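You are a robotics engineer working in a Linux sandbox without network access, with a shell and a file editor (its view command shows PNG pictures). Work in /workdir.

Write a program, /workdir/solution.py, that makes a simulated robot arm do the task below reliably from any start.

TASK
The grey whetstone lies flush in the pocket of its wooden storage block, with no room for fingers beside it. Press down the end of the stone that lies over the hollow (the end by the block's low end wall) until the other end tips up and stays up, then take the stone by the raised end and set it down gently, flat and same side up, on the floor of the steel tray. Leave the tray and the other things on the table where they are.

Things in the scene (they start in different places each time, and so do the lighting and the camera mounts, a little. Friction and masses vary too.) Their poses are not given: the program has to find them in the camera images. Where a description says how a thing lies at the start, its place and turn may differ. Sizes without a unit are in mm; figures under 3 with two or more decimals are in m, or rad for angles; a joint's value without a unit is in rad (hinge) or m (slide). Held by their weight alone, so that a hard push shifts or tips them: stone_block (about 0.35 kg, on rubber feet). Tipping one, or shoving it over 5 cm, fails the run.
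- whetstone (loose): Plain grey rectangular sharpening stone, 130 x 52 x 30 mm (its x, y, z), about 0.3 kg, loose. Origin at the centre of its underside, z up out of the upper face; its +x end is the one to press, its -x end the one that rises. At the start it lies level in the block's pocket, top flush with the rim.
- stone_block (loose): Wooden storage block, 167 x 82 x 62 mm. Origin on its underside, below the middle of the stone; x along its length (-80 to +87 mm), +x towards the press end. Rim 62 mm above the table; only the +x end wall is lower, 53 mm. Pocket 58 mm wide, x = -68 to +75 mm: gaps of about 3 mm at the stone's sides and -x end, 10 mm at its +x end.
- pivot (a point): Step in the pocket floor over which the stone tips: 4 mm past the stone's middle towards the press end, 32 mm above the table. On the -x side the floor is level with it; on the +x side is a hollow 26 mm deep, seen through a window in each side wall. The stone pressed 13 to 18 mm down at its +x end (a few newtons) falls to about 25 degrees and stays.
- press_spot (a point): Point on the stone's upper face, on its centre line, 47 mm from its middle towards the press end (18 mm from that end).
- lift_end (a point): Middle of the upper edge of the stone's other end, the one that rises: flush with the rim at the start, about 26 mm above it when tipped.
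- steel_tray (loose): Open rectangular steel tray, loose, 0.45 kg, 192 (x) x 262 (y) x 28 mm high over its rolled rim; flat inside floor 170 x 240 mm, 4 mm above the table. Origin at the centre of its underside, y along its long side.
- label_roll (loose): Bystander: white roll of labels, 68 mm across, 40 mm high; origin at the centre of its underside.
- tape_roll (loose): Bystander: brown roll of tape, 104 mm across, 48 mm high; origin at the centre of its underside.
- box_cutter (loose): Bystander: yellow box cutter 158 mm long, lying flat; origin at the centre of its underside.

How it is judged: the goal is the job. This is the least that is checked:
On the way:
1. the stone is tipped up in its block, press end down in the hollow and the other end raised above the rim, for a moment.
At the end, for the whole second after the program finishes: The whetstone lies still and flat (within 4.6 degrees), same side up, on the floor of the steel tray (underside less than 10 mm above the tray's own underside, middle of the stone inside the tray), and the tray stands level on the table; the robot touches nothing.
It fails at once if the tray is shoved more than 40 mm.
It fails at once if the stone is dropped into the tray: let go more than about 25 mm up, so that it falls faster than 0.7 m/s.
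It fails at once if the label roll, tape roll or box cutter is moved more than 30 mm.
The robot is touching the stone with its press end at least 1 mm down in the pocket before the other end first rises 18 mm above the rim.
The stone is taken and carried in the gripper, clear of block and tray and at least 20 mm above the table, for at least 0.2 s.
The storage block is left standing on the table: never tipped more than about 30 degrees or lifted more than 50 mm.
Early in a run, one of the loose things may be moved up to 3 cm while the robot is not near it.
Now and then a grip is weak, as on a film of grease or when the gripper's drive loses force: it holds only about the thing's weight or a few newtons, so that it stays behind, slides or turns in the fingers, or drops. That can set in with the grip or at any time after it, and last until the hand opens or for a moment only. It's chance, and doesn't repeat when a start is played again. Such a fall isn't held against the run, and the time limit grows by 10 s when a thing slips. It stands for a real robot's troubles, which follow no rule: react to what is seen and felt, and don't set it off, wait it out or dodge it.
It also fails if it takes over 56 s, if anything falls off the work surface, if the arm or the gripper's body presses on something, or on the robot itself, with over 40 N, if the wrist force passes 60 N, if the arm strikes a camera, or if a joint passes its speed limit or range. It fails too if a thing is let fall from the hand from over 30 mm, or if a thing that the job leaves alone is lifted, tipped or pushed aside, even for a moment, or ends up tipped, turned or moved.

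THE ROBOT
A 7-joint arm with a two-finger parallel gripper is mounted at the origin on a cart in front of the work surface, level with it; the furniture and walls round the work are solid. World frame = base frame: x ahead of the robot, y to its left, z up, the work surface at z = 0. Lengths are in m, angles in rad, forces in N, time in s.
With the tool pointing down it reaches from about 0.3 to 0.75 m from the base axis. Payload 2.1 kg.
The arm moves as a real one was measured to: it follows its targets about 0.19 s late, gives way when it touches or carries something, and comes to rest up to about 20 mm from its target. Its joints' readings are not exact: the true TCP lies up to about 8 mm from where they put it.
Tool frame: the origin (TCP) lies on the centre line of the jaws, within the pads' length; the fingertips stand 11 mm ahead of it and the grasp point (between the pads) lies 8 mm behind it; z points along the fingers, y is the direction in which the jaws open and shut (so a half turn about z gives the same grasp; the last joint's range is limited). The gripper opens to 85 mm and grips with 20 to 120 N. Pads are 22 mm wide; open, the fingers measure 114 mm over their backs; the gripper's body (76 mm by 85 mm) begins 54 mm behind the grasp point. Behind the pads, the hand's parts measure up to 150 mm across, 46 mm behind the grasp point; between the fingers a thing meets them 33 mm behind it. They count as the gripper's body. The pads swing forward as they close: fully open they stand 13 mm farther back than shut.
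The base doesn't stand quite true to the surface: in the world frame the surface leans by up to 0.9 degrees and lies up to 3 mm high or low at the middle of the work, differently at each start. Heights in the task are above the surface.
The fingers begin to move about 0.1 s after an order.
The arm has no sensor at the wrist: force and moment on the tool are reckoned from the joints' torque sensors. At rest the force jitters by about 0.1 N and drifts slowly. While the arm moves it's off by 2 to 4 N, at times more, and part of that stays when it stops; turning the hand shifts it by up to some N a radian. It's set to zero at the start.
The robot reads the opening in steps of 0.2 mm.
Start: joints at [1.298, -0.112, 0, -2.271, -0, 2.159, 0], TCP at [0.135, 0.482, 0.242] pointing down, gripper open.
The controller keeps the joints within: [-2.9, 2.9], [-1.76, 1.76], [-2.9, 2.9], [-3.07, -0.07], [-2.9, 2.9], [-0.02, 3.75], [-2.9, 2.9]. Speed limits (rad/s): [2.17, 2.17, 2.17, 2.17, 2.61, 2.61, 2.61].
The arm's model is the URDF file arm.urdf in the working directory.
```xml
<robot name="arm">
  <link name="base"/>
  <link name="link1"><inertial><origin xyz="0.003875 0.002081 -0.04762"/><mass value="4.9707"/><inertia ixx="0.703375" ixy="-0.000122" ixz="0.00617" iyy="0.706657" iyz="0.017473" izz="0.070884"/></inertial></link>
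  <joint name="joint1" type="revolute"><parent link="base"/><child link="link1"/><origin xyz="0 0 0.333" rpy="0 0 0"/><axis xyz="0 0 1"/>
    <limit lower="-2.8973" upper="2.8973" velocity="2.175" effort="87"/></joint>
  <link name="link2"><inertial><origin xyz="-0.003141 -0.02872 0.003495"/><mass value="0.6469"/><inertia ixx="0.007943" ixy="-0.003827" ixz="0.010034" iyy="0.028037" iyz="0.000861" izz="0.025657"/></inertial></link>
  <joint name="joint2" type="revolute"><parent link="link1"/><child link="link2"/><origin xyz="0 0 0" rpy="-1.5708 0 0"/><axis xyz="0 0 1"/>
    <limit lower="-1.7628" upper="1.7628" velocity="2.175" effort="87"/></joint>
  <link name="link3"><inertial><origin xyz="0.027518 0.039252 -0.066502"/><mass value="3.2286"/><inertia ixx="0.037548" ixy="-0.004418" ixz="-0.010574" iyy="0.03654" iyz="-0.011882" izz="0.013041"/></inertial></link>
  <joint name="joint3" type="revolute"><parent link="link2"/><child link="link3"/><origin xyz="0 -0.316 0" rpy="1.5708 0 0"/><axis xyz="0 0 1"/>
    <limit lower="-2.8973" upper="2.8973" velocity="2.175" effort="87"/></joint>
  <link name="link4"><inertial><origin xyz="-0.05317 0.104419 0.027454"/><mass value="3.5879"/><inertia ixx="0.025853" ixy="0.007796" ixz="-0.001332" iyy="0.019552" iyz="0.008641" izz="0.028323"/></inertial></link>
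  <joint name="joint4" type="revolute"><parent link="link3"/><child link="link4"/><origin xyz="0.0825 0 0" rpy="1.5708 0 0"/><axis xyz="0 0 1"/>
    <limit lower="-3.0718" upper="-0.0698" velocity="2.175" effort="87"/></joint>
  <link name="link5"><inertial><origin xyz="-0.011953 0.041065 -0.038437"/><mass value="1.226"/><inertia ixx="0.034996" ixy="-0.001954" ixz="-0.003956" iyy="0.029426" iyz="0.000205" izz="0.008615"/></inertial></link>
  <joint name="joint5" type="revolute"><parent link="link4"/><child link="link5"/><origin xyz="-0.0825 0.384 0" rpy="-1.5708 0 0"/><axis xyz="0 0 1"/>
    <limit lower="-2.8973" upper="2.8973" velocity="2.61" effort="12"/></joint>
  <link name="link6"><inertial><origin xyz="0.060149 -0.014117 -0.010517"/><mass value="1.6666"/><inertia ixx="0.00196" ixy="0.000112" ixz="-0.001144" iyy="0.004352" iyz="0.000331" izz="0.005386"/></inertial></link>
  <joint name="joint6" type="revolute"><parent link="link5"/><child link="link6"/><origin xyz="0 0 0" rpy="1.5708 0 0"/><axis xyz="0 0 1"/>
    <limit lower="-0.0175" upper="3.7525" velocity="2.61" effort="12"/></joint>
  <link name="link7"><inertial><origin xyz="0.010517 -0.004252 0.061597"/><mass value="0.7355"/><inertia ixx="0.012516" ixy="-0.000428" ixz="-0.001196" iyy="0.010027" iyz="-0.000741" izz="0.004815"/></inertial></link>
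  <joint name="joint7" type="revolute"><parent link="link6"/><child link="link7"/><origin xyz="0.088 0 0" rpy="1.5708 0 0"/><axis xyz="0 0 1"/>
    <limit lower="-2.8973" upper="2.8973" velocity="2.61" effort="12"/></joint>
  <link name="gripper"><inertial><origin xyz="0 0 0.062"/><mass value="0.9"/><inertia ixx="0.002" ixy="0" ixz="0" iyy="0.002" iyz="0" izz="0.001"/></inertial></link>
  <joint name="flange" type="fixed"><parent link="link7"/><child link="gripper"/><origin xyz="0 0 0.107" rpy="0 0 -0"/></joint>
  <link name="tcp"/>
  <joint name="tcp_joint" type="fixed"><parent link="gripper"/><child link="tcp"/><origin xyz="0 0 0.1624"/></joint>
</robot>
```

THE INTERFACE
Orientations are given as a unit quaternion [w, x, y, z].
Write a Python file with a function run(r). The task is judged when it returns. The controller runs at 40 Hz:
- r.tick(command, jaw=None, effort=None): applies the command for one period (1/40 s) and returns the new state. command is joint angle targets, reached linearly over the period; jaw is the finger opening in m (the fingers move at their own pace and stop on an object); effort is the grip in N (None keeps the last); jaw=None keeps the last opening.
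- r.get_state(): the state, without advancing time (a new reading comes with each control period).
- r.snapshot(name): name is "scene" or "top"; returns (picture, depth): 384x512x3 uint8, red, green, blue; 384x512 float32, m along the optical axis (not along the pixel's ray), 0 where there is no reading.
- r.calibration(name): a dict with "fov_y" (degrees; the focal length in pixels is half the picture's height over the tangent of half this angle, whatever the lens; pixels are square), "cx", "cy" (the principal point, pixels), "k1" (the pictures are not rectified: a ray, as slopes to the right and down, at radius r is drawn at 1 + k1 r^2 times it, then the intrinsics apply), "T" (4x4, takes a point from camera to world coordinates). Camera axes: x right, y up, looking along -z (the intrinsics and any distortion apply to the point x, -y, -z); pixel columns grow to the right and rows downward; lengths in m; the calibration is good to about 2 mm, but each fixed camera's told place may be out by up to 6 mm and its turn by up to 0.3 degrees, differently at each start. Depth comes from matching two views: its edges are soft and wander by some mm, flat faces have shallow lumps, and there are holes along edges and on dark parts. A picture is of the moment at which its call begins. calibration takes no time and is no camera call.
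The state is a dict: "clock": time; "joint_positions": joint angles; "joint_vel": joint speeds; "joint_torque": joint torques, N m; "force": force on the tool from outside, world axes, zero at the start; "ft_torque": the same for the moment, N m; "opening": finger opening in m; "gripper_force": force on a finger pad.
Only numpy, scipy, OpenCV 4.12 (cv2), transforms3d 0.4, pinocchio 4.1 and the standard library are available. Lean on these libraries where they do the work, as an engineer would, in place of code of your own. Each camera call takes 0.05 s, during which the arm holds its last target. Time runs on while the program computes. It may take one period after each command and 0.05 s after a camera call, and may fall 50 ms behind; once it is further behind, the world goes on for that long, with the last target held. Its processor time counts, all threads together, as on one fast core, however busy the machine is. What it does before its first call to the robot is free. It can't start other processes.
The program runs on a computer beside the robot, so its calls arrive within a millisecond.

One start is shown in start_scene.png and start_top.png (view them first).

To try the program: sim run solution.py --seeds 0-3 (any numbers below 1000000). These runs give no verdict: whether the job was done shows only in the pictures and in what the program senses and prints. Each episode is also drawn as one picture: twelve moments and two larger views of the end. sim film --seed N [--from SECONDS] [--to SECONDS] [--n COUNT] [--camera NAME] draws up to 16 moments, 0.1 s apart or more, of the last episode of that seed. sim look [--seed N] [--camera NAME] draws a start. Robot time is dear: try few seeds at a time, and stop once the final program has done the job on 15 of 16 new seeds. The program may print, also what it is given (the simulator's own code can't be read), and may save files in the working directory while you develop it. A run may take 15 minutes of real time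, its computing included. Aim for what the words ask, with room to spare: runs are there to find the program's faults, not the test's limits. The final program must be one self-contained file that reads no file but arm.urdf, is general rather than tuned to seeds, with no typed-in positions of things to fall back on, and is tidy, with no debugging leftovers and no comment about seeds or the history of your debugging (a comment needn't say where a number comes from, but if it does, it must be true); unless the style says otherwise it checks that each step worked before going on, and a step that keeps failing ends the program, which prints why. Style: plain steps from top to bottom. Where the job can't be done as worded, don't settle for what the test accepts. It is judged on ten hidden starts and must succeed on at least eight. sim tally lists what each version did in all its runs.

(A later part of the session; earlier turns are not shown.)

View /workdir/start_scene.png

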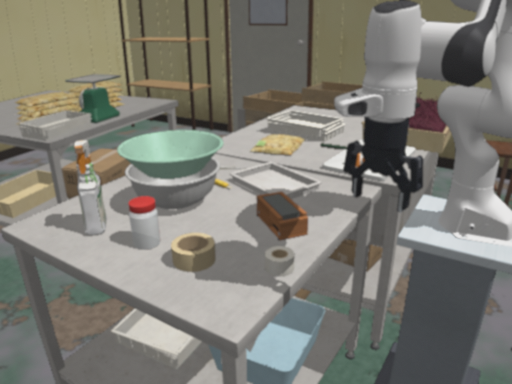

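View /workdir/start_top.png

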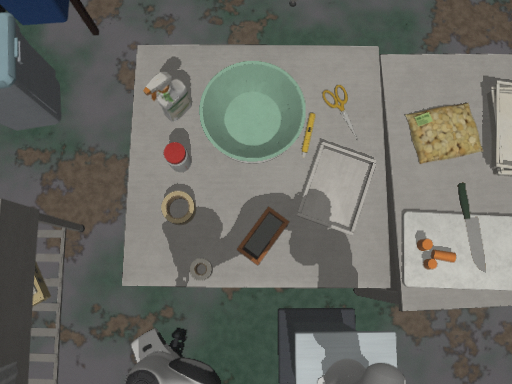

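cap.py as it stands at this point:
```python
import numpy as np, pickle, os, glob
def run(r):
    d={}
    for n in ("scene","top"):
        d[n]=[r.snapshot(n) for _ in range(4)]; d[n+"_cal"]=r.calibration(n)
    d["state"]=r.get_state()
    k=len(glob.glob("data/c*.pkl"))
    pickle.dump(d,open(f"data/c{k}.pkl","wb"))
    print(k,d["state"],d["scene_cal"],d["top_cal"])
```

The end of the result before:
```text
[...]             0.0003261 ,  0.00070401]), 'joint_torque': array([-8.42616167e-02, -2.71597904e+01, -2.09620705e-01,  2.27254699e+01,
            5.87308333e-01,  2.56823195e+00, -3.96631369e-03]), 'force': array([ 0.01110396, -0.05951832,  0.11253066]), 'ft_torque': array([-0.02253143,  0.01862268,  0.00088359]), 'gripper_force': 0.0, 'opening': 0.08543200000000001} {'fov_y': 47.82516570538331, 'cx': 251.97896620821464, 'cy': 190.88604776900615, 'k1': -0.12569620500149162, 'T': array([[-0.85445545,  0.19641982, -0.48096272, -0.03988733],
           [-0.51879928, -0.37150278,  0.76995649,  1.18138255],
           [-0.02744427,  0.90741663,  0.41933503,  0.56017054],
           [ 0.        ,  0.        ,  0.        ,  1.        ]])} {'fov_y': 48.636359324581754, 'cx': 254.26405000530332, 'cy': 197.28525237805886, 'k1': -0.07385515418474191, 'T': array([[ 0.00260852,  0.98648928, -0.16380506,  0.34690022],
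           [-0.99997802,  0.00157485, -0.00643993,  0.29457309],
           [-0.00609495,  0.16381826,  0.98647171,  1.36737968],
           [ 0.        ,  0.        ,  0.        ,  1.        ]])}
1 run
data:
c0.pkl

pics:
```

```bash
cd /workdir; sim run cap.py --seeds 1-11 | grep -v "^  "; ls data pics; cat > view.py <<'E'
import pickle,numpy as np,cv2,glob
ims=[];ims2=[]
for k in range(12):
    d=pickle.load(open(f"data/c{k}.pkl","rb"))
    ims.append(d["top"][0][0]);ims2.append(d["scene"][0][0])
    print(d["top_cal"]["T"][:3,3],d["scene_cal"]["T"][:3,3])
for n,i in(("t",ims),("s",ims2)):
    cv2.imwrite(f"pics/{n}.png",np.vstack([np.hstack(i[j:j+4]) for j in (0,4,8)])[...,::-1])
E
python3 view.py
```

View /workdir/pics/t.png

View /workdir/pics/s.png

```text
seed 1: ran (1.7 s)
seed 2: ran (1.7 s)
seed 3: ran (1.75 s, 0.05 s of it while the program computed)
seed 4: ran (1.7 s)
seed 5: ran (1.7 s)
seed 6: ran (1.7 s)
seed 7: ran (1.7 s)
seed 8: ran (1.7 s)
seed 9: ran (1.7 s)
seed 10: ran (1.7 s)
seed 11: ran (1.7 s)
11 run
data:
c0.pkl
c1.pkl
c10.pkl
c11.pkl
c2.pkl
c3.pkl
c4.pkl
c5.pkl
c6.pkl
c7.pkl
c8.pkl
c9.pkl

pics:
[0.34690022 0.29457309 1.36737968] [-0.03988733  1.18138255  0.56017054]
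[0.32727855 0.28138311 1.37828094] [-0.04345885  1.19499181  0.55547095]
[0.32892919 0.27332493 1.38767949] [-0.04618038  1.17988023  0.56559535]
[0.36322788 0.29641617 1.36237347] [-0.01696025  1.20486827  0.55874848]
[0.36048305 0.29710024 1.36136324] [-0.02355796  1.20974266  0.57981821]
[0.32331866 0.27582161 1.38583054] [-0.0329756   1.20651493  0.56230848]
[0.34557288 0.27133938 1.39222554] [-0.01608473  1.21238377  0.58612296]
[0.33810375 0.28769615 1.35681887] [-0.05783727  1.18598074  0.55492991]
[0.32900089 0.30186332 1.37944992] [-0.05192104  1.20620122  0.57178433]
[0.34974085 0.28204559 1.39408577] [-0.04753354  1.20402082  0.56162983]
[0.31593494 0.29888076 1.3539099 ] [-0.05601923  1.21254282  0.55999725]
[0.33449583 0.29631699 1.38540689] [-0.03794919  1.22115028  0.55066328]
```

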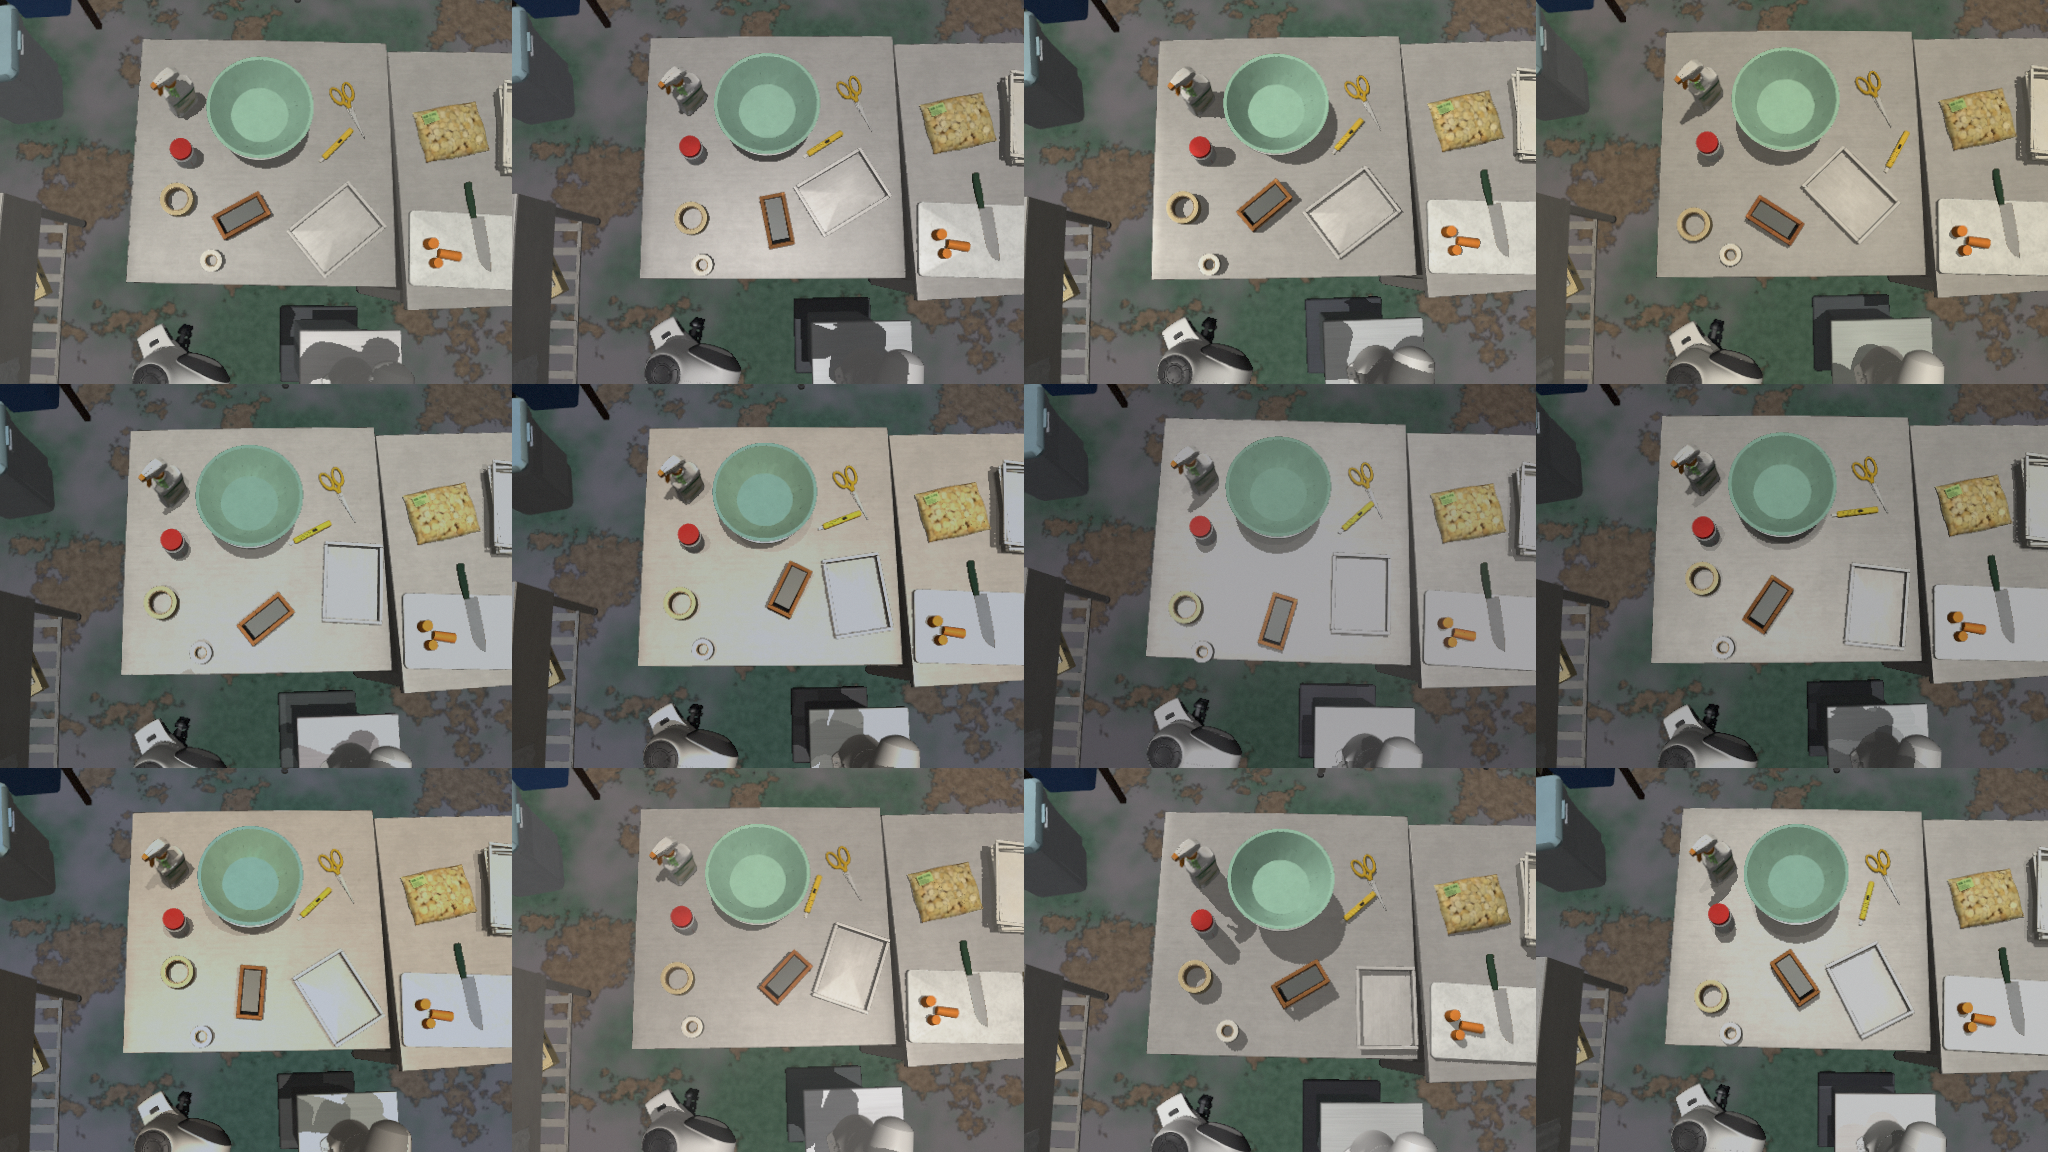

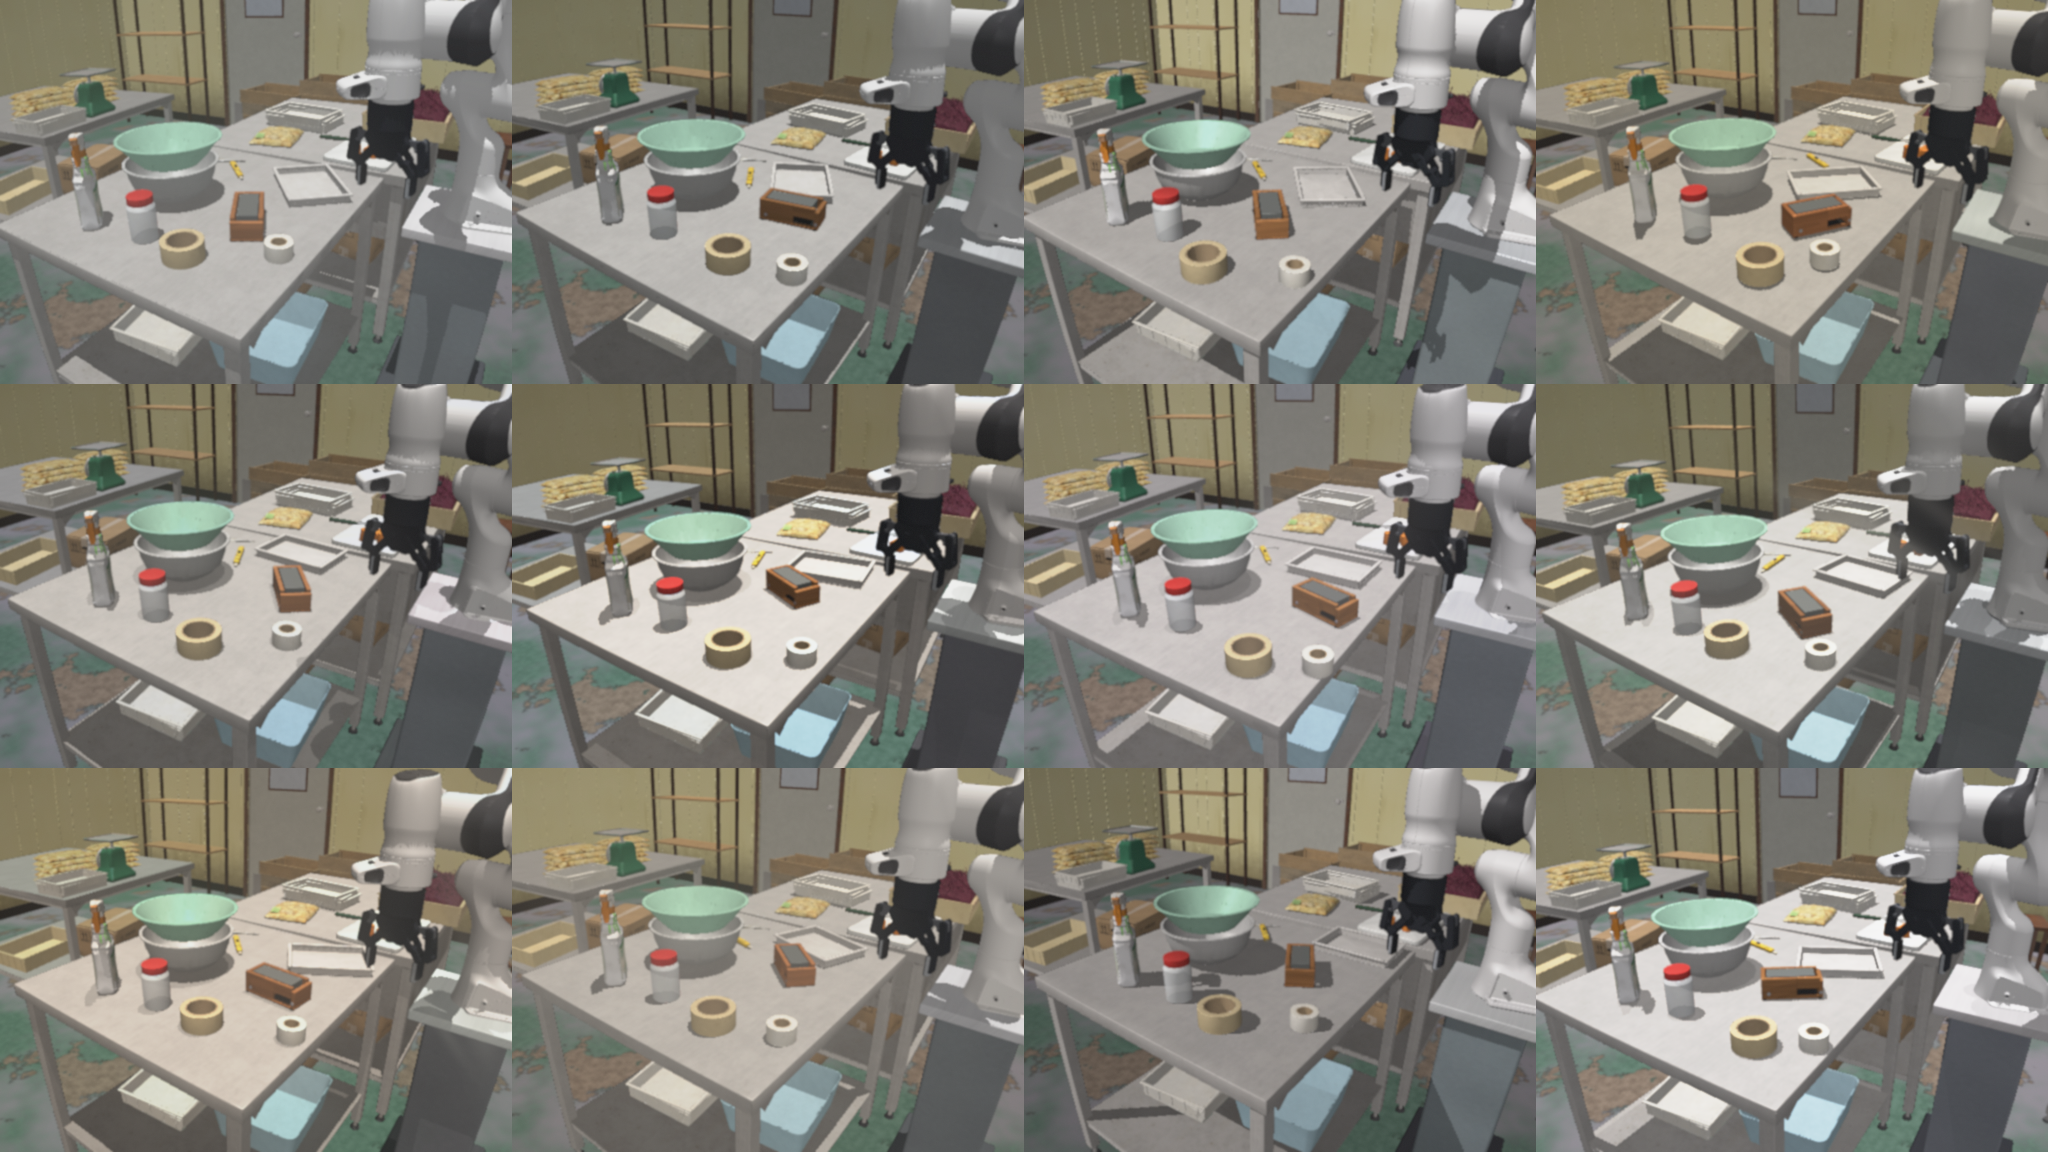

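```bash
cd /workdir; cat > view2.py <<'E'
import pickle,numpy as np,cv2
def cloud(dep,c):
    f=192/np.tan(np.radians(c["fov_y"])/2)
    v,u=np.mgrid[:384,:512]; xd=(u-c["cx"])/f; yd=(v-c["cy"])/f
    x,y=xd,yd
    for _ in range(8):
        s=1+c["k1"]*(x*x+y*y); x,y=xd/s,yd/s
    return np.stack([x*dep,-y*dep,-dep],-1)@c["T"][:3,:3].T+c["T"][:3,3]
def proj(P,c):
    f=192/np.tan(np.radians(c["fov_y"])/2)
    p=(P-c["T"][:3,3])@c["T"][:3,:3]; x=p[...,0]/-p[...,2]; y=p[...,1]/p[...,2]
    s=1+c["k1"]*(x*x+y*y); return np.stack([c["cx"]+f*x*s,c["cy"]+f*y*s],-1)
if __name__=="__main__":
  rows=[]
  for k in (0,5,6,10):
    d=pickle.load(open(f"data/c{k}.pkl","rb"))
    im,dep=d["top"][0]; P=cloud(dep,d["top_cal"])
    deps=np.array([x[1] for x in d["top"]]); ok=(deps>0).all(0)
    print(k,"temporal std",np.median(deps.std(0)[ok]), np.std([x[0].astype(float) for x in d["top"]],0).mean())
    h=cv2.applyColorMap(np.clip((P[...,2]+.015)/.09*255,0,255).astype(np.uint8),cv2.COLORMAP_TURBO); h[dep==0]=0
    im2,dep2=d["scene"][0]; P2=cloud(dep2,d["scene_cal"])
    h2=cv2.applyColorMap(np.clip((P2[...,2]+.015)/.09*255,0,255).astype(np.uint8),cv2.COLORMAP_TURBO); h2[dep2==0]=0
    c=lambda a:cv2.resize(a[140:290,200:400],None,fx=3,fy=3,interpolation=0)
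    c2=lambda a:cv2.resize(a[140:290,200:370],None,fx=3,fy=3,interpolation=0)
    rows.append(np.hstack([c(im[...,::-1]),c(h),c2(im2[...,::-1]),c2(h2)]))
  cv2.imwrite("pics/h.png",np.vstack(rows))
E
python3 view2.py
```

View /workdir/pics/h.png

```text
0 temporal std 0.0034858012 0.859541788499625
5 temporal std 0.0036129917 0.8970231132400193
6 temporal std 0.0035544476 0.9072184969818813
10 temporal std 0.0035105569 0.8718990021102084
```

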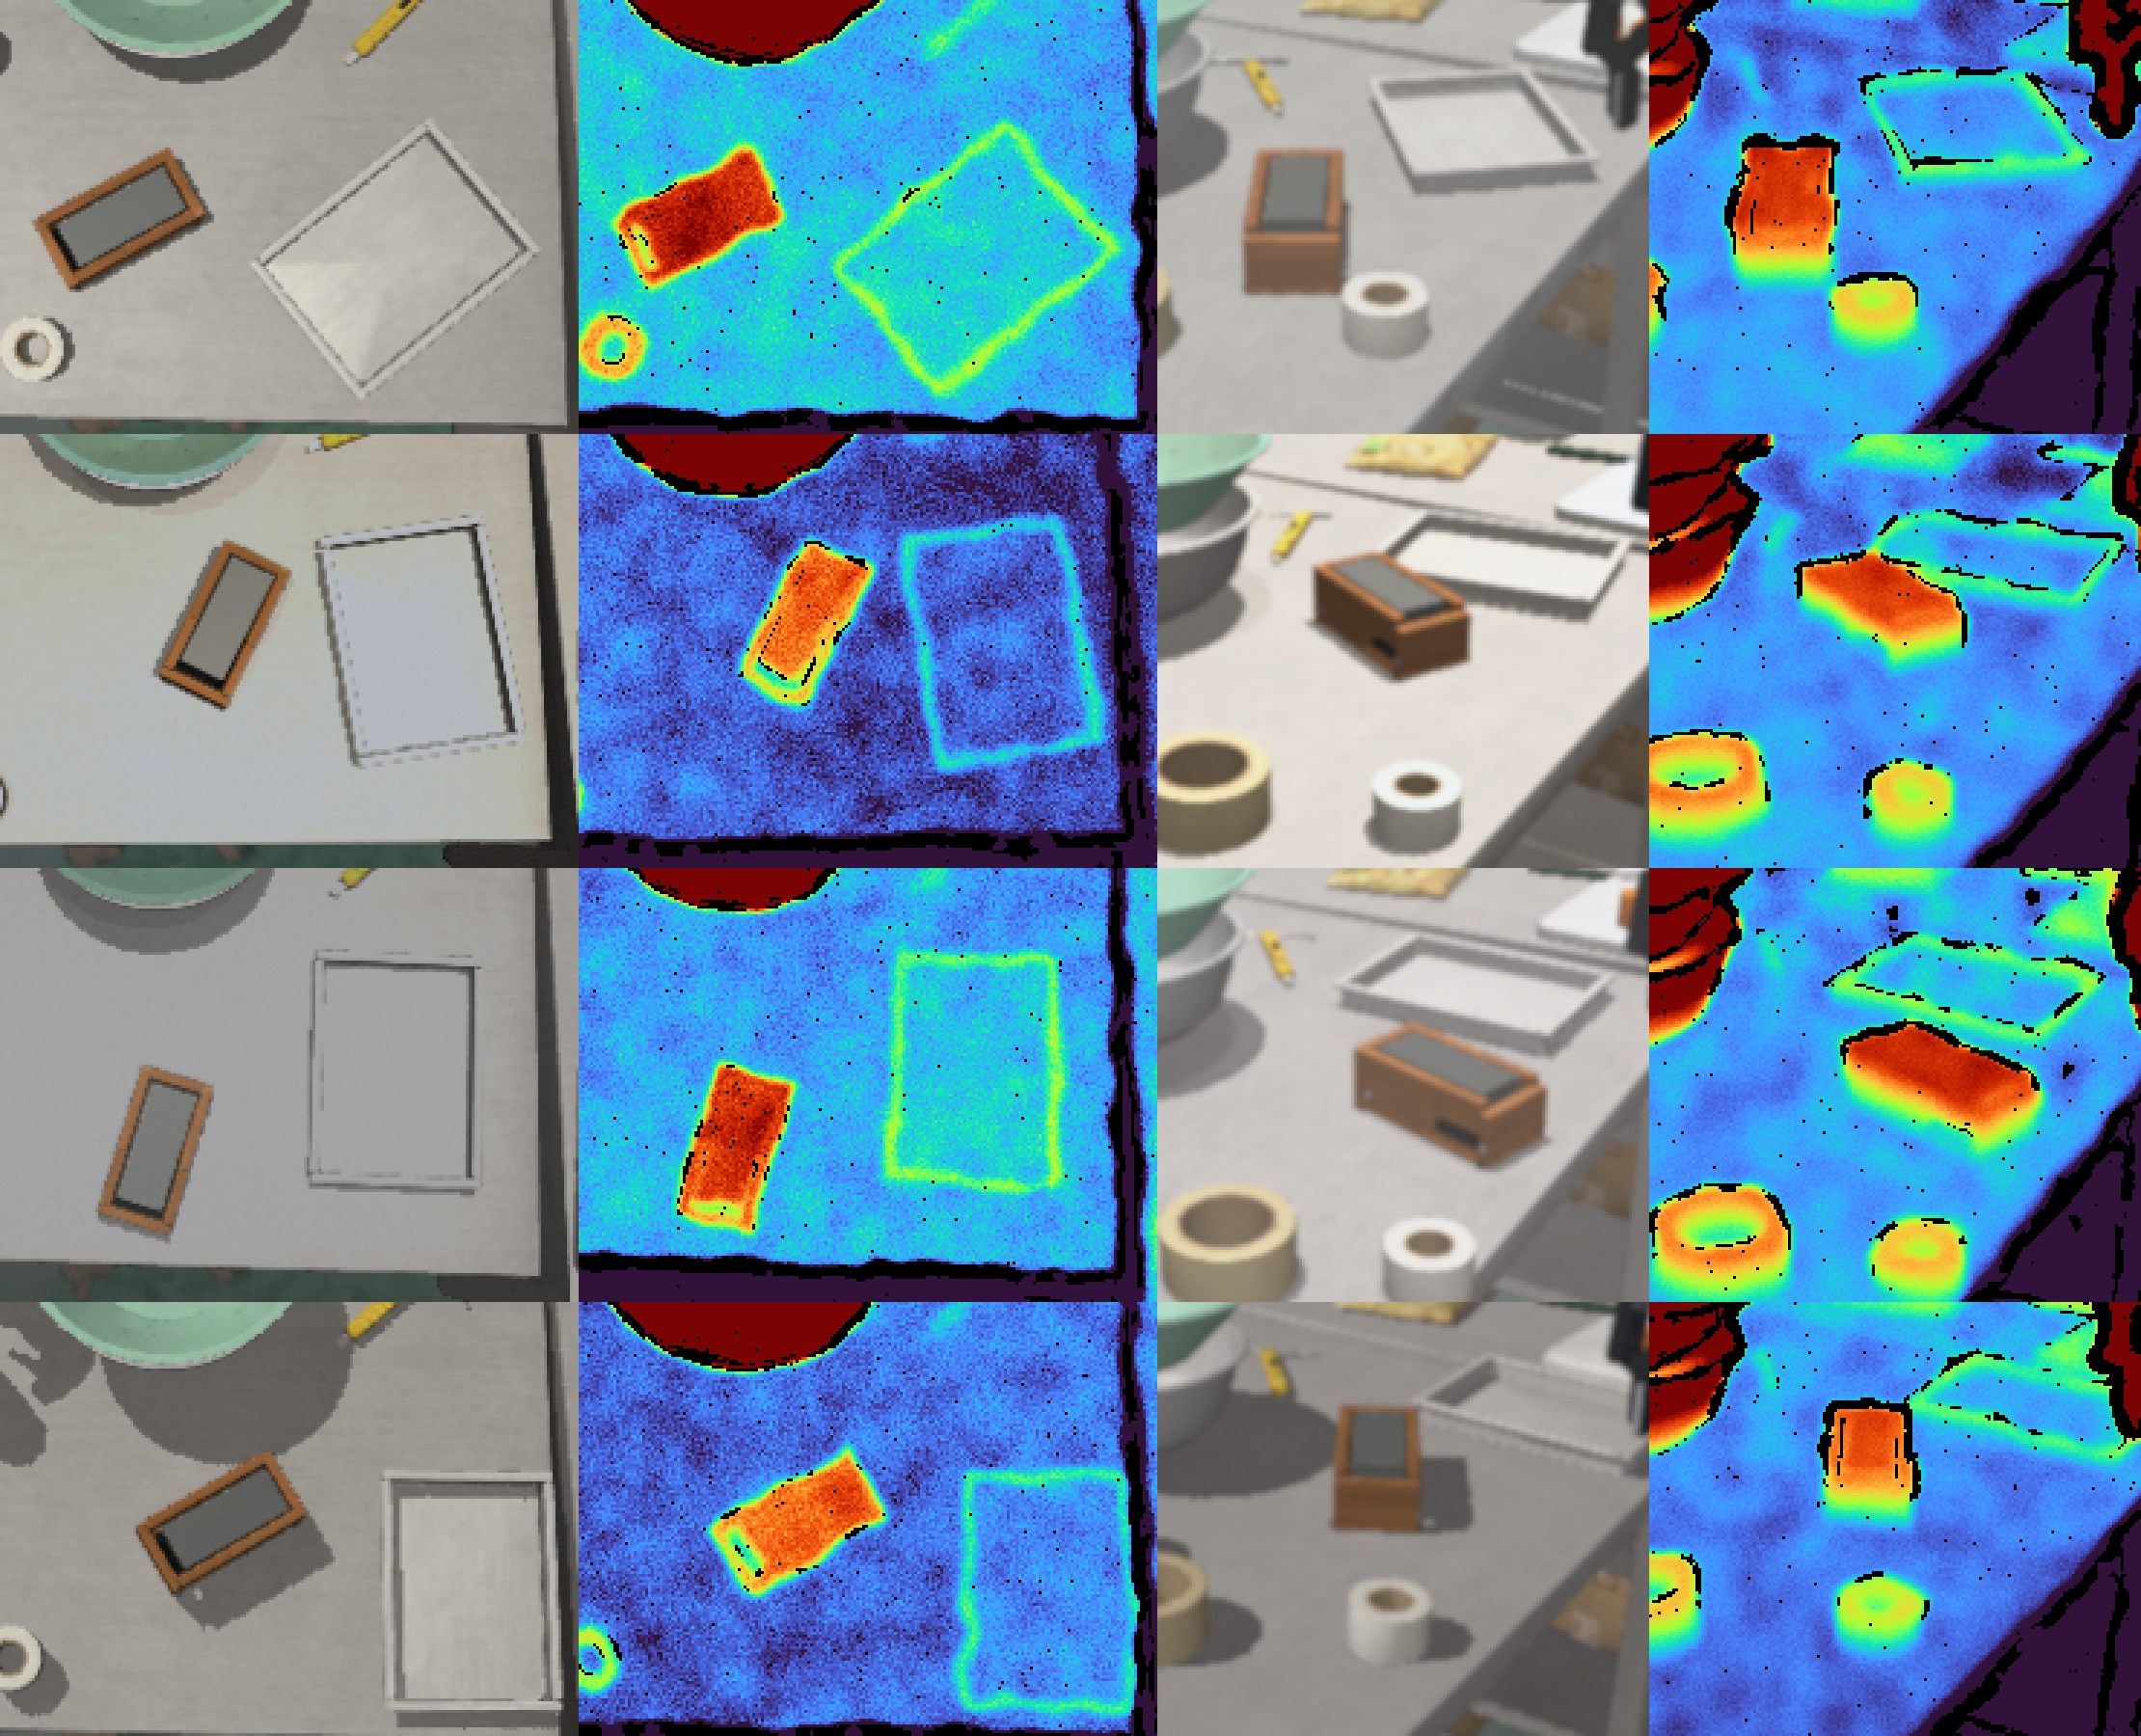

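```bash
cd /workdir; cat > view3.py <<'E'
from view2 import *
rows=[];R=[]
for k in range(12):
    d=pickle.load(open(f"data/c{k}.pkl","rb"))
    for n in ("top","scene"):
        im,dep=d[n][0]; c=d[n+"_cal"]; P=cloud(dep,c)
        m=(dep>0)&(abs(P[...,2])<.025)&(P[...,0]>.3)&(P[...,0]<.75)&(P[...,1]>-.1)&(P[...,1]<.6)
        Q=P[m]; A=np.c_[Q[:,:2]-[.5,.2],np.ones(len(Q))]; w=np.ones(len(Q),bool)
        for t in(.012,.008,.006,.006):
            co=np.linalg.lstsq(A[w],Q[w,2],rcond=None)[0]; w=abs(A@co-Q[:,2])<t
        print(k,n,np.round(co*1000,1),end=" | ")
        hsv=cv2.cvtColor(im,cv2.COLOR_RGB2HSV)
        wood=(hsv[...,0]<17)&(hsv[...,0]>3)&(hsv[...,1]>90)
        o=im.copy(); o[wood]=(255,0,255)
        R.append(cv2.resize(o[160:280,190:340],None,fx=2,fy=2,interpolation=0))
        if n=="top":
            g=(hsv[...,0]>55)&(hsv[...,0]<95)&(hsv[...,1]>40)&(P[...,2]>.1)&(P[...,2]<.4)&(dep>0)&(P[...,0]>.5)
            print("bowl",np.round(np.percentile(P[g],[.5,99],axis=0).T.ravel(),3),end=" ")
    print()
cv2.imwrite("pics/h.png",np.vstack([np.hstack(R[j:j+6]) for j in range(0,24,6)])[...,::-1])
d=pickle.load(open(f"data/c0.pkl","rb"))
im,dep=d["scene"][0];P=cloud(dep,d["scene_cal"]); print(P[78,345],P[80,360],P[85,400],P[180,362],P[185,412])
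im,dep=d["top"][0];P=cloud(dep,d["top_cal"]); print(P[340,150],P[332,155],P[345,145],P[280,130],P[280,390],P[50,145])
E
python3 view3.py
```

View /workdir/pics/h.png

```text
0 top [-6.2  4.6  8.7] | bowl [0.666 0.958 0.139 0.436 0.117 0.194] 0 scene [-2.9  4.7  2.1] | 
1 top [17.4 -4.2  2.2] | bowl [0.661 0.955 0.135 0.433 0.114 0.193] 1 scene [19.3 -3.3 -3.8] | 
2 top [1.8 8.  1.3] | bowl [0.667 0.963 0.141 0.438 0.11  0.191] 2 scene [ 5.   7.7 -7. ] | 
3 top [-10.    1.2   4.9] | bowl [0.663 0.955 0.147 0.443 0.108 0.187] 3 scene [-7.7 -2.  -2.9] | 
4 top [-8.4 -5.8  2.9] | bowl [0.658 0.952 0.142 0.434 0.104 0.184] 4 scene [-10.9  -7.1   7.8] | 
5 top [-1.5  9.1 -5.2] | bowl [0.661 0.955 0.138 0.432 0.103 0.183] 5 scene [1.9 6.2 2.2] | 
6 top [-12.5  -5.7   6.1] | bowl [0.667 0.962 0.139 0.435 0.111 0.189] 6 scene [-6.  -2.7  5.1] | 
7 top [ 7.1  8.1 -3.1] | bowl [0.662 0.957 0.139 0.434 0.11  0.189] 7 scene [ 6.6  8.7 -3.5] | 
8 top [-10.1  -3.3  -0.4] | bowl [0.664 0.959 0.141 0.435 0.106 0.184] 8 scene [ 2.9 -9.7  7.4] | 
9 top [-8.7  5.4 -7.7] | bowl [0.668 0.963 0.141 0.436 0.101 0.177] 9 scene [-6.   5.2  2.6] | 
10 top [ 2.1 -9.2 -3. ] | bowl [0.656 0.951 0.141 0.437 0.105 0.183] 10 scene [  5.  -12.1   0.5] | 
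11 top [-11.4  -9.8   1.2] | bowl [0.673 0.963 0.145 0.441 0.105 0.184] 11 scene [-8.1 -6.8  2. ] | 
[-0.03988733  1.18138255  0.56017054] [0.16584708 0.53010148 0.43621585] [0.10744294 0.51545227 0.43154084] [0.16867928 0.46878782 0.24510502] [0.09823313 0.35507215 0.20496412]
[0.19242155 0.52239388 0.43598985] [0.20943061 0.51186818 0.43700035] [0.18227073 0.53222436 0.43847953] [0.34690022 0.29457309 1.36737968] [ 0.30771621 -0.12682539  0.0094786 ] [ 1.10073656  0.69047758 -0.00321488]
```

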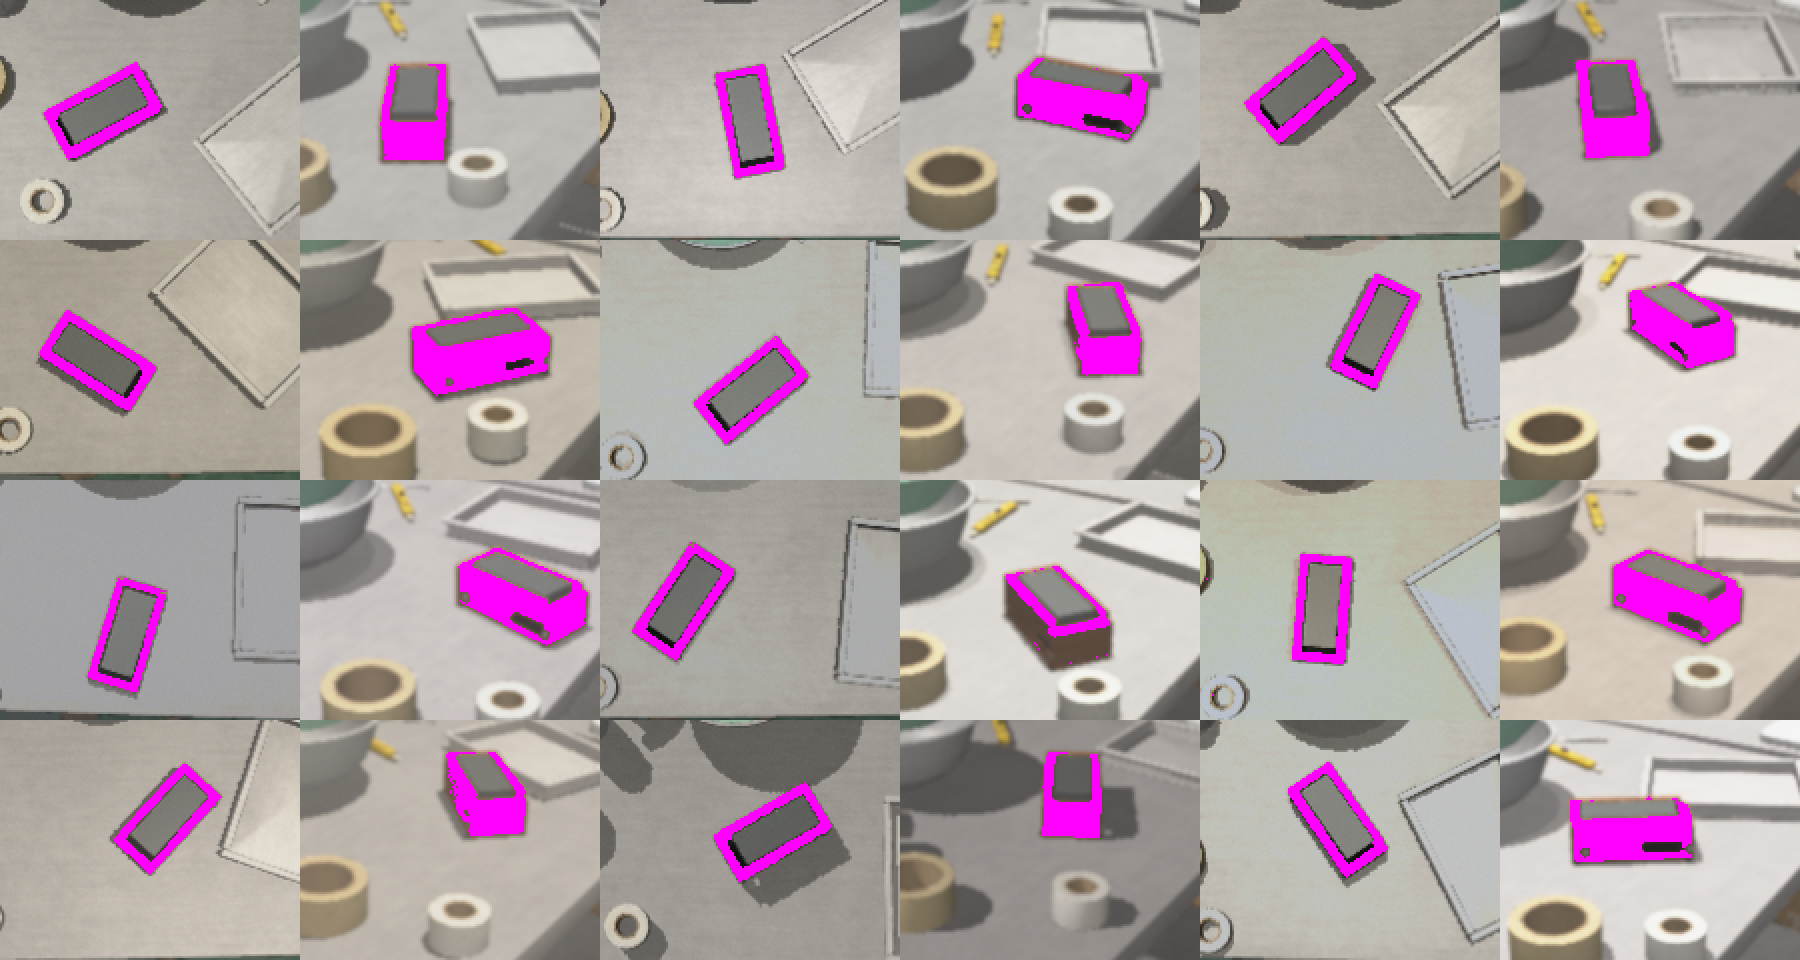

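```bash
cd /workdir; cat > per.py <<'E'
import cv2
import numpy as np
from scipy.optimize import least_squares
from scipy.spatial.transform import Rotation

class Failure(Exception):
    pass

STONE = np.array([0.130, 0.052, 0.030])
RIM = 0.062
BLOCK_CORNERS = np.array([(x, y, z) for y in (-0.041, 0.041) for x, z in
                          ((-0.080, 0.003), (-0.080, RIM), (0.075, RIM), (0.087, 0.053), (0.087, 0.003))])
TRAY_RIM_HALF = np.array([0.0905, 0.1255])
TRAY_HEIGHT = 0.028

def frame(x, y, yaw, z=0.0):
    T = np.eye(4)
    T[:3, :3] = Rotation.from_euler("z", yaw).as_matrix()
    T[:3, 3] = x, y, z
    return T

def apply(T, p):
    return np.asarray(p) @ T[:3, :3].T + T[:3, 3]

def local(T, p):
    return (np.asarray(p) - T[:3, 3]) @ T[:3, :3]

def in_reach(p):
    radius = np.hypot(p[..., 0], p[..., 1])
    return (p[..., 0] > 0.2) & (radius > 0.25) & (radius < 0.85)

class Camera:
    def __init__(self, r, name):
        self.r, self.name = r, name
        cal = r.calibration(name)
        f = 192 / np.tan(np.radians(cal["fov_y"]) / 2)
        self.K = np.array([[f, 0, cal["cx"]], [0, f, cal["cy"]], [0, 0, 1]])
        self.dist = np.array([cal["k1"], 0, 0, 0])
        self.T = np.array(cal["T"]) @ np.diag([1, -1, -1, 1])
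        pixels = np.mgrid[:512, :384].T.reshape(-1, 1, 2).astype(float)
        slopes = cv2.undistortPoints(pixels, self.K, self.dist).reshape(384, 512, 2)
        self.rays = np.dstack([slopes, np.ones((384, 512))]).astype(np.float32)

    def look(self, count=2):
        shots = [self.r.snapshot(self.name) for _ in range(count)]
        self.picture = np.mean([s[0] for s in shots], axis=0, dtype=np.float32)
        depths = np.array([s[1] for s in shots])
        hits = (depths > 0).sum(0)
        self.depth = np.where(hits > 0, depths.sum(0) / np.maximum(hits, 1), np.nan).astype(np.float32)
        self.points = cv2.transform(self.rays * self.depth[..., None], self.T[:3])

    def level(self):
        p = self.points[::2, ::2]
        near = in_reach(p) & (abs(p[..., 2]) < 0.03) & (p[...,1]>-0.1)
        p, colours = p[near], self.picture[::2, ::2][near]
        A = np.c_[p[:, :2], np.ones(len(p))]
        flat = np.ones(len(p), bool)
        for tolerance in (0.015, 0.010, 0.007, 0.006, 0.006):
            plane = np.linalg.lstsq(A[flat], p[flat, 2], rcond=None)[0]
            flat = abs(A @ plane - p[:, 2]) < tolerance
        self.white = np.median(colours[flat], axis=0)
        shear = np.eye(4); shear[2,[0,1,3]] = -plane
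        self.T = shear @ self.T
        self.points = cv2.transform(self.points, shear[:3])
        return plane

    def project(self, p):
        p = apply(np.linalg.inv(self.T), p)
        return cv2.projectPoints(p, np.zeros(3), np.zeros(3), self.K, self.dist)[0][:, 0]

    def wood(self):
        hue, saturation, _ = cv2.split(cv2.cvtColor(self.picture / self.white, cv2.COLOR_RGB2HSV))
        return (hue > 8) & (hue < 34) & (saturation > 0.27)

def fit_block(cam, guess):
    angles = np.linspace(0, 2*np.pi, 48, endpoint=False)
    directions = np.array([np.cos(angles), np.sin(angles)])
    _, labels = cv2.connectedComponents(cv2.morphologyEx(cam.wood().astype(np.uint8), cv2.MORPH_CLOSE, np.ones((3,3))))
    p = local(frame(*guess), cam.points)
    near = (abs(p[...,0])<0.1)&(abs(p[...,1])<0.06)&(p[...,2]>0.02)&(p[...,2]<0.075)&(labels>0)
    v,u = np.nonzero(labels == np.bincount(labels[near]).argmax())
    seen = (np.c_[u,v] @ directions).max(0)
    def misfit(x):
        return (cam.project(apply(frame(*x[:3]), BLOCK_CORNERS)) @ directions).max(0) + x[3] - seen
    fit = least_squares(misfit, [*guess, 0], loss="soft_l1", f_scale=0.5, x_scale=[.003,.003,.05,1])
    return fit.x, np.sqrt(np.mean(fit.fun**2))

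def find_block(top):
    p = top.points
    high = in_reach(p) & (abs(p[...,2]-RIM) < 0.02)
    wood = top.wood()
    count, labels = cv2.connectedComponents(cv2.morphologyEx(high.astype(np.uint8), cv2.MORPH_CLOSE, np.ones((3,3))))
    best = np.bincount(labels[high & wood]).argmax()
    blob = p[(labels == best) & high]
    (x, y), (w, h), angle = cv2.minAreaRect(blob[:, :2])
    yaw = np.radians(angle) + (np.pi/2 if h > w else 0)
    (x,y,yaw,_),e = fit_block(top, (x,y,yaw))
    q = local(frame(x,y,yaw), p)
    ends = [np.nanmean(q[(abs(s*q[...,0]-0.072)<0.010)&(abs(q[...,1])<0.025)][:,2]) for s in (1,-1)]
    if ends[0] > ends[1]: yaw += np.pi
    return (x,y,yaw), (w,h), ends

def find_tray(top, block):
    cell = 0.004
    p = top.points[in_reach(top.points) & (top.points[...,2]>-0.02)]
    origin = np.array([0.15,-0.6]); 
    idx = ((p[:,:2]-origin)/cell).astype(int)
    ok = (idx>=0).all(1)&(idx<[190,320]).all(1)
    idx,p=idx[ok],p[ok]
    rimlike = np.clip(p[:,2]/0.015,0,1)
    flat = idx[:,0]*320+idx[:,1]
    n = np.bincount(flat,minlength=190*320).reshape(190,320).astype(np.float32)
    s = np.bincount(flat,rimlike,minlength=190*320).reshape(190,320).astype(np.float32)
    m = cv2.blur(s,(2,2))/np.maximum(cv2.blur(n,(2,2)),1e-3)
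    g = np.stack(np.mgrid[-45:46,-45:46],-1)*cell
    best=(-9,)
    for yaw in np.radians(np.arange(0,180,5)):
        d = (abs(g @ frame(0,0,yaw)[:2,:2]) - TRAY_RIM_HALF).max(-1)
        rim, inside = abs(d)<0.006, (d<-0.015)
        score = cv2.filter2D(m,-1,(rim/rim.sum()-inside/inside.sum()).astype(np.float32),borderType=cv2.BORDER_CONSTANT)
        i = np.unravel_index(score.argmax(),score.shape)
        if score[i]>best[0]: best=(score[i],*(origin+np.array(i)*cell),yaw)
    return best
E
cat > t1.py <<'E'
from per import *
import pickle,time
class R:
    def __init__(s,k): s.d=pickle.load(open(f"data/c{k}.pkl","rb")); s.i=0
    def calibration(s,n): return s.d[n+"_cal"]
    def snapshot(s,n): s.i+=1; return s.d[n][s.i%4]
np.set_printoptions(precision=3,suppress=True,linewidth=200)
if __name__=="__main__":
  for k in range(12):
    r=R(k); top,sc=Camera(r,"top"),Camera(r,"scene")
    t=time.process_time()
    for c in(top,sc): c.look(); c.level()
    g,wh,ends=find_block(top)
    a,ea=fit_block(top,g); b,eb=fit_block(sc,g)
    t1=time.process_time()
    tr=find_tray(top,a)
    print(k,a,round(ea,2),(b-a)*[1000,1000,57,1],round(eb,2),np.array(wh),np.array(ends),np.array(tr),round(t1-t,2),round(time.process_time()-t1,2))
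E
python3 t1.py
```

```text
Traceback (most recent call last):
  File "/workdir/t1.py", line 13, in <module>
    g,wh,ends=find_block(top)
              ~~~~~~~~~~^^^^^
  File "/workdir/per.py", line 95, in find_block
    (x, y), (w, h), angle = cv2.minAreaRect(blob[:, :2])
                            ~~~~~~~~~~~~~~~^^^^^^^^^^^^^
cv2.error: OpenCV(4.12.0) /io/opencv/modules/imgproc/src/convhull.cpp:143: error: (-215:Assertion failed) total >= 0 && (depth == CV_32F || depth == CV_32S) in function 'convexHull'
```

```bash
cd /workdir; sed -i 's/cv2.minAreaRect(blob\[:, :2\])/cv2.minAreaRect(np.float32(blob[:, :2]).copy())/' per.py; python3 t1.py
```

```text
0 [ 0.511  0.342  2.07  -0.887] 0.29 [-13.389   3.053   0.178  -0.906] 0.37 [0.084 0.165] [0.036 0.051] [0.645 0.47  0.044 0.698] 0.19 0.56
1 [ 0.477  0.26   3.327 -1.065] 0.3 [ 5.291 -1.083 -0.117 -0.323] 0.44 [0.171 0.081] [0.057 0.032] [0.651 0.57  0.04  0.524] 0.13 0.55
2 [ 0.531  0.335  2.246 -0.844] 0.23 [-8.986  6.714  0.883 -0.353] 0.4 [0.084 0.163] [0.036 0.056] [0.677 0.502 0.056 0.611] 0.1 0.55
3 [ 0.464  0.339  4.127 -1.174] 0.42 [ 5.052 -2.756  0.919 -0.262] 0.58 [0.165 0.084] [0.056 0.036] [0.631 0.546 0.092 2.269] 0.11 0.56
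4 [ 0.454  0.249  2.217 -0.868] 0.27 [ 3.956  0.657 -0.501 -0.458] 0.32 [0.083 0.16 ] [0.034 0.051] [ 0.643  0.562 -0.036  1.484] 0.1 0.55
5 [ 0.533  0.213  2.662 -1.029] 0.32 [ 5.195  2.921 -1.505 -0.304] 0.63 [0.086 0.176] [0.033 0.061] [ 0.691  0.514 -0.012  1.658] 0.1 0.55
6 [ 0.421  0.28   2.869 -0.902] 0.3 [ 5.258  2.266 -1.94  -0.349] 0.36 [0.085 0.168] [0.035 0.058] [0.646 0.518 0.012 1.571] 0.1 0.55
7 [ 0.476  0.337  2.536 -0.818] 0.27 [-6.395 -0.97  -1.619 -0.792] 0.37 [0.088 0.164] [0.03  0.055] [ 0.663  0.466 -0.012  1.484] 0.1 0.55
8 [ 0.478  0.294  3.042 -0.849] 0.22 [ 2.815  4.417 -0.909 -1.109] 0.48 [0.082 0.168] [0.038 0.054] [0.657 0.458 0.012 2.094] 0.1 0.54
9 [ 0.515  0.207  2.357 -0.746] 0.22 [-3.6    1.253 -0.028 -0.889] 0.43 [0.085 0.168] [0.035 0.056] [ 0.691  0.542 -0.012  1.222] 0.1 0.54
10 [ 0.511  0.223  2.098 -0.818] 0.26 [ 0.286  7.714  0.795 -0.796] 0.33 [0.085 0.168] [0.035 0.056] [ 0.57   0.442 -0.052  1.571] 0.11 0.54
11 [ 0.523  0.296  3.753 -0.894] 0.24 [-13.846   4.394   0.856  -0.721] 0.43 [0.164 0.083] [0.058 0.033] [0.577 0.494 0.052 2.007] 0.11 0.54
```

```bash
cd /workdir; cat > exp1.py <<'E'
exec(open("per.py").read())
import pinocchio as pin, pickle
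model=pin.buildModelFromUrdf("arm.urdf"); data=model.createData(); TCP=model.getFrameId("tcp")
def fk(q):
    pin.framesForwardKinematics(model,data,q); return data.oMf[TCP].homogeneous.copy()
def ik(T,q):
    q=q.copy()
    for _ in range(4):
        C=fk(q); e=np.r_[T[:3,3]-C[:3,3],pin.log3(T[:3,:3]@C[:3,:3].T)]
        J=pin.computeFrameJacobian(model,data,q,TCP,pin.LOCAL_WORLD_ALIGNED)
        k=[0,1,3,4,5,6]; q[k]+=np.linalg.solve(J[:,k],e)
    return q
def run(r):
    top,sc=Camera(r,"top"),Camera(r,"scene")
    pl=[]
    for c in(top,sc): c.look(); pl.append(c.level())
    g,_,_=find_block(top); b=(fit_block(top,g)[0]+fit_block(sc,g)[0])[:3]/2
    pl=np.mean(pl,0); B=frame(*b,z=pl@[b[0],b[1],1]); print(B)
    log=[]; S={"q":r.get_state()["joint_positions"].copy(),"bias":np.zeros(7)}; shots=[]
    def tick(q,jaw=None,effort=None,tag=""):
        s=r.tick(q+S["bias"],jaw,effort); S["q"]=q; log.append((tag,q.copy(),S["bias"].copy(),s)); return s
    def move(T,dur,jaw=None,tag="",lin=False,stop=None):
        A=fk(S["q"]); w=pin.log3(T[:3,:3]@A[:3,:3].T); n=int(dur*40)
        for i in range(1,n+1):
            u=i/n; u=u if lin else u**3*(10-15*u+6*u*u); M=np.eye(4); M[:3,:3]=pin.exp3(w*u)@A[:3,:3]; M[:3,3]=A[:3,3]+u*(T[:3,3]-A[:3,3])
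            s=tick(ik(M,S["q"]),jaw,tag=tag)
            if stop and stop(s): break
    def hold(t,k=0,jaw=None,effort=None,tag=""):
        for _ in range(int(t*40)):
            s=tick(S["q"],jaw,effort,tag); S["bias"]+=k*(S["q"]-s["joint_positions"])
    def P(x,z,y=0): 
        T=B@frame(x,y,np.pi,z); T[:3,:3]=T[:3,:3]@np.diag([1,-1,-1]); return T
    def snap(): shots.append((r.get_state(),r.snapshot("scene"),r.snapshot("top")))
    move(P(-.038,.13),2,0,"go"); hold(1,tag="rest"); hold(1.5,.08,tag="int"); snap()
    move(P(-.038,.095),.7,tag="down"); hold(.5,tag="rest")
    f0=r.get_state()["force"][2]
    move(P(-.038,.055),2,lin=True,tag="touch",stop=lambda s:s["force"][2]-f0>9); hold(.5,tag="rest")
    z=local(B,fk(r.get_state()["joint_positions"])[:3,3]); print("touch",z); z=z[2]
    move(P(-.038,z+.015),.6,tag="up"); move(P(.047,z+.015),1,tag="over"); hold(.3,tag="rest"); hold(.8,.08,tag="int")
    f0=r.get_state()["force"][2]
    move(P(.047,z-.026),2,lin=True,tag="press",stop=lambda s:s["force"][2]-f0>8); hold(.5,tag="rest")
    print("press",local(B,fk(r.get_state()["joint_positions"])[:3,3])); snap()
    move(P(.047,z+.07),1,tag="up"); move(P(-.038,z+.07),1,.085,tag="over"); hold(.3,tag="rest"); snap()
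    move(P(-.038,z+.01),1,tag="down");hold(.3,tag="rest"); hold(1,.08,tag="int"); hold(.3,tag="rest"); snap()
    for j in np.linspace(.085,.045,80): tick(S["q"],j,20,"close")
    hold(.6,0,0,100,"grip"); snap()
    move(P(-.048,z+.10),1.5,tag="lift"); hold(1,tag="rest"); snap()
    move(P(-.048,z+.10,.1),1.5,tag="side"); hold(1,tag="rest"); snap()
    pickle.dump((log,B,shots,r.calibration("scene"),r.calibration("top")),open("data/e1.pkl","wb"))
E
sim run exp1.py --seeds 0; ls pics; python3 -c "import matplotlib"
```

```text
seed 0: ran (28.4 s, 0.3 s of it while the program computed)
  peaks (forces smoothed over 0.04 s; joint_speed as a share of its limit): {'wrist_N': 10.98, 'joint_speed': 0.55}
  printed:
    [[-0.47980574 -0.87737475  0.          0.50437066]
     [ 0.87737475 -0.47980574  0.          0.34306836]
     [ 0.          0.          1.          0.00606506]
     [ 0.          0.          0.          1.        ]]
    touch [-0.03807511  0.00211886  0.07444777]
    press [0.0462584  0.00529022 0.06030303]
seed 0 drawn, picture: /workdir/pics/film_13_0.png
1 run
film_13_0.png
h.png
s.png
t.png
Traceback (most recent call last):
  File "<string>", line 1, in <module>
    import matplotlib
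ModuleNotFoundError: No module named 'matplotlib'
```

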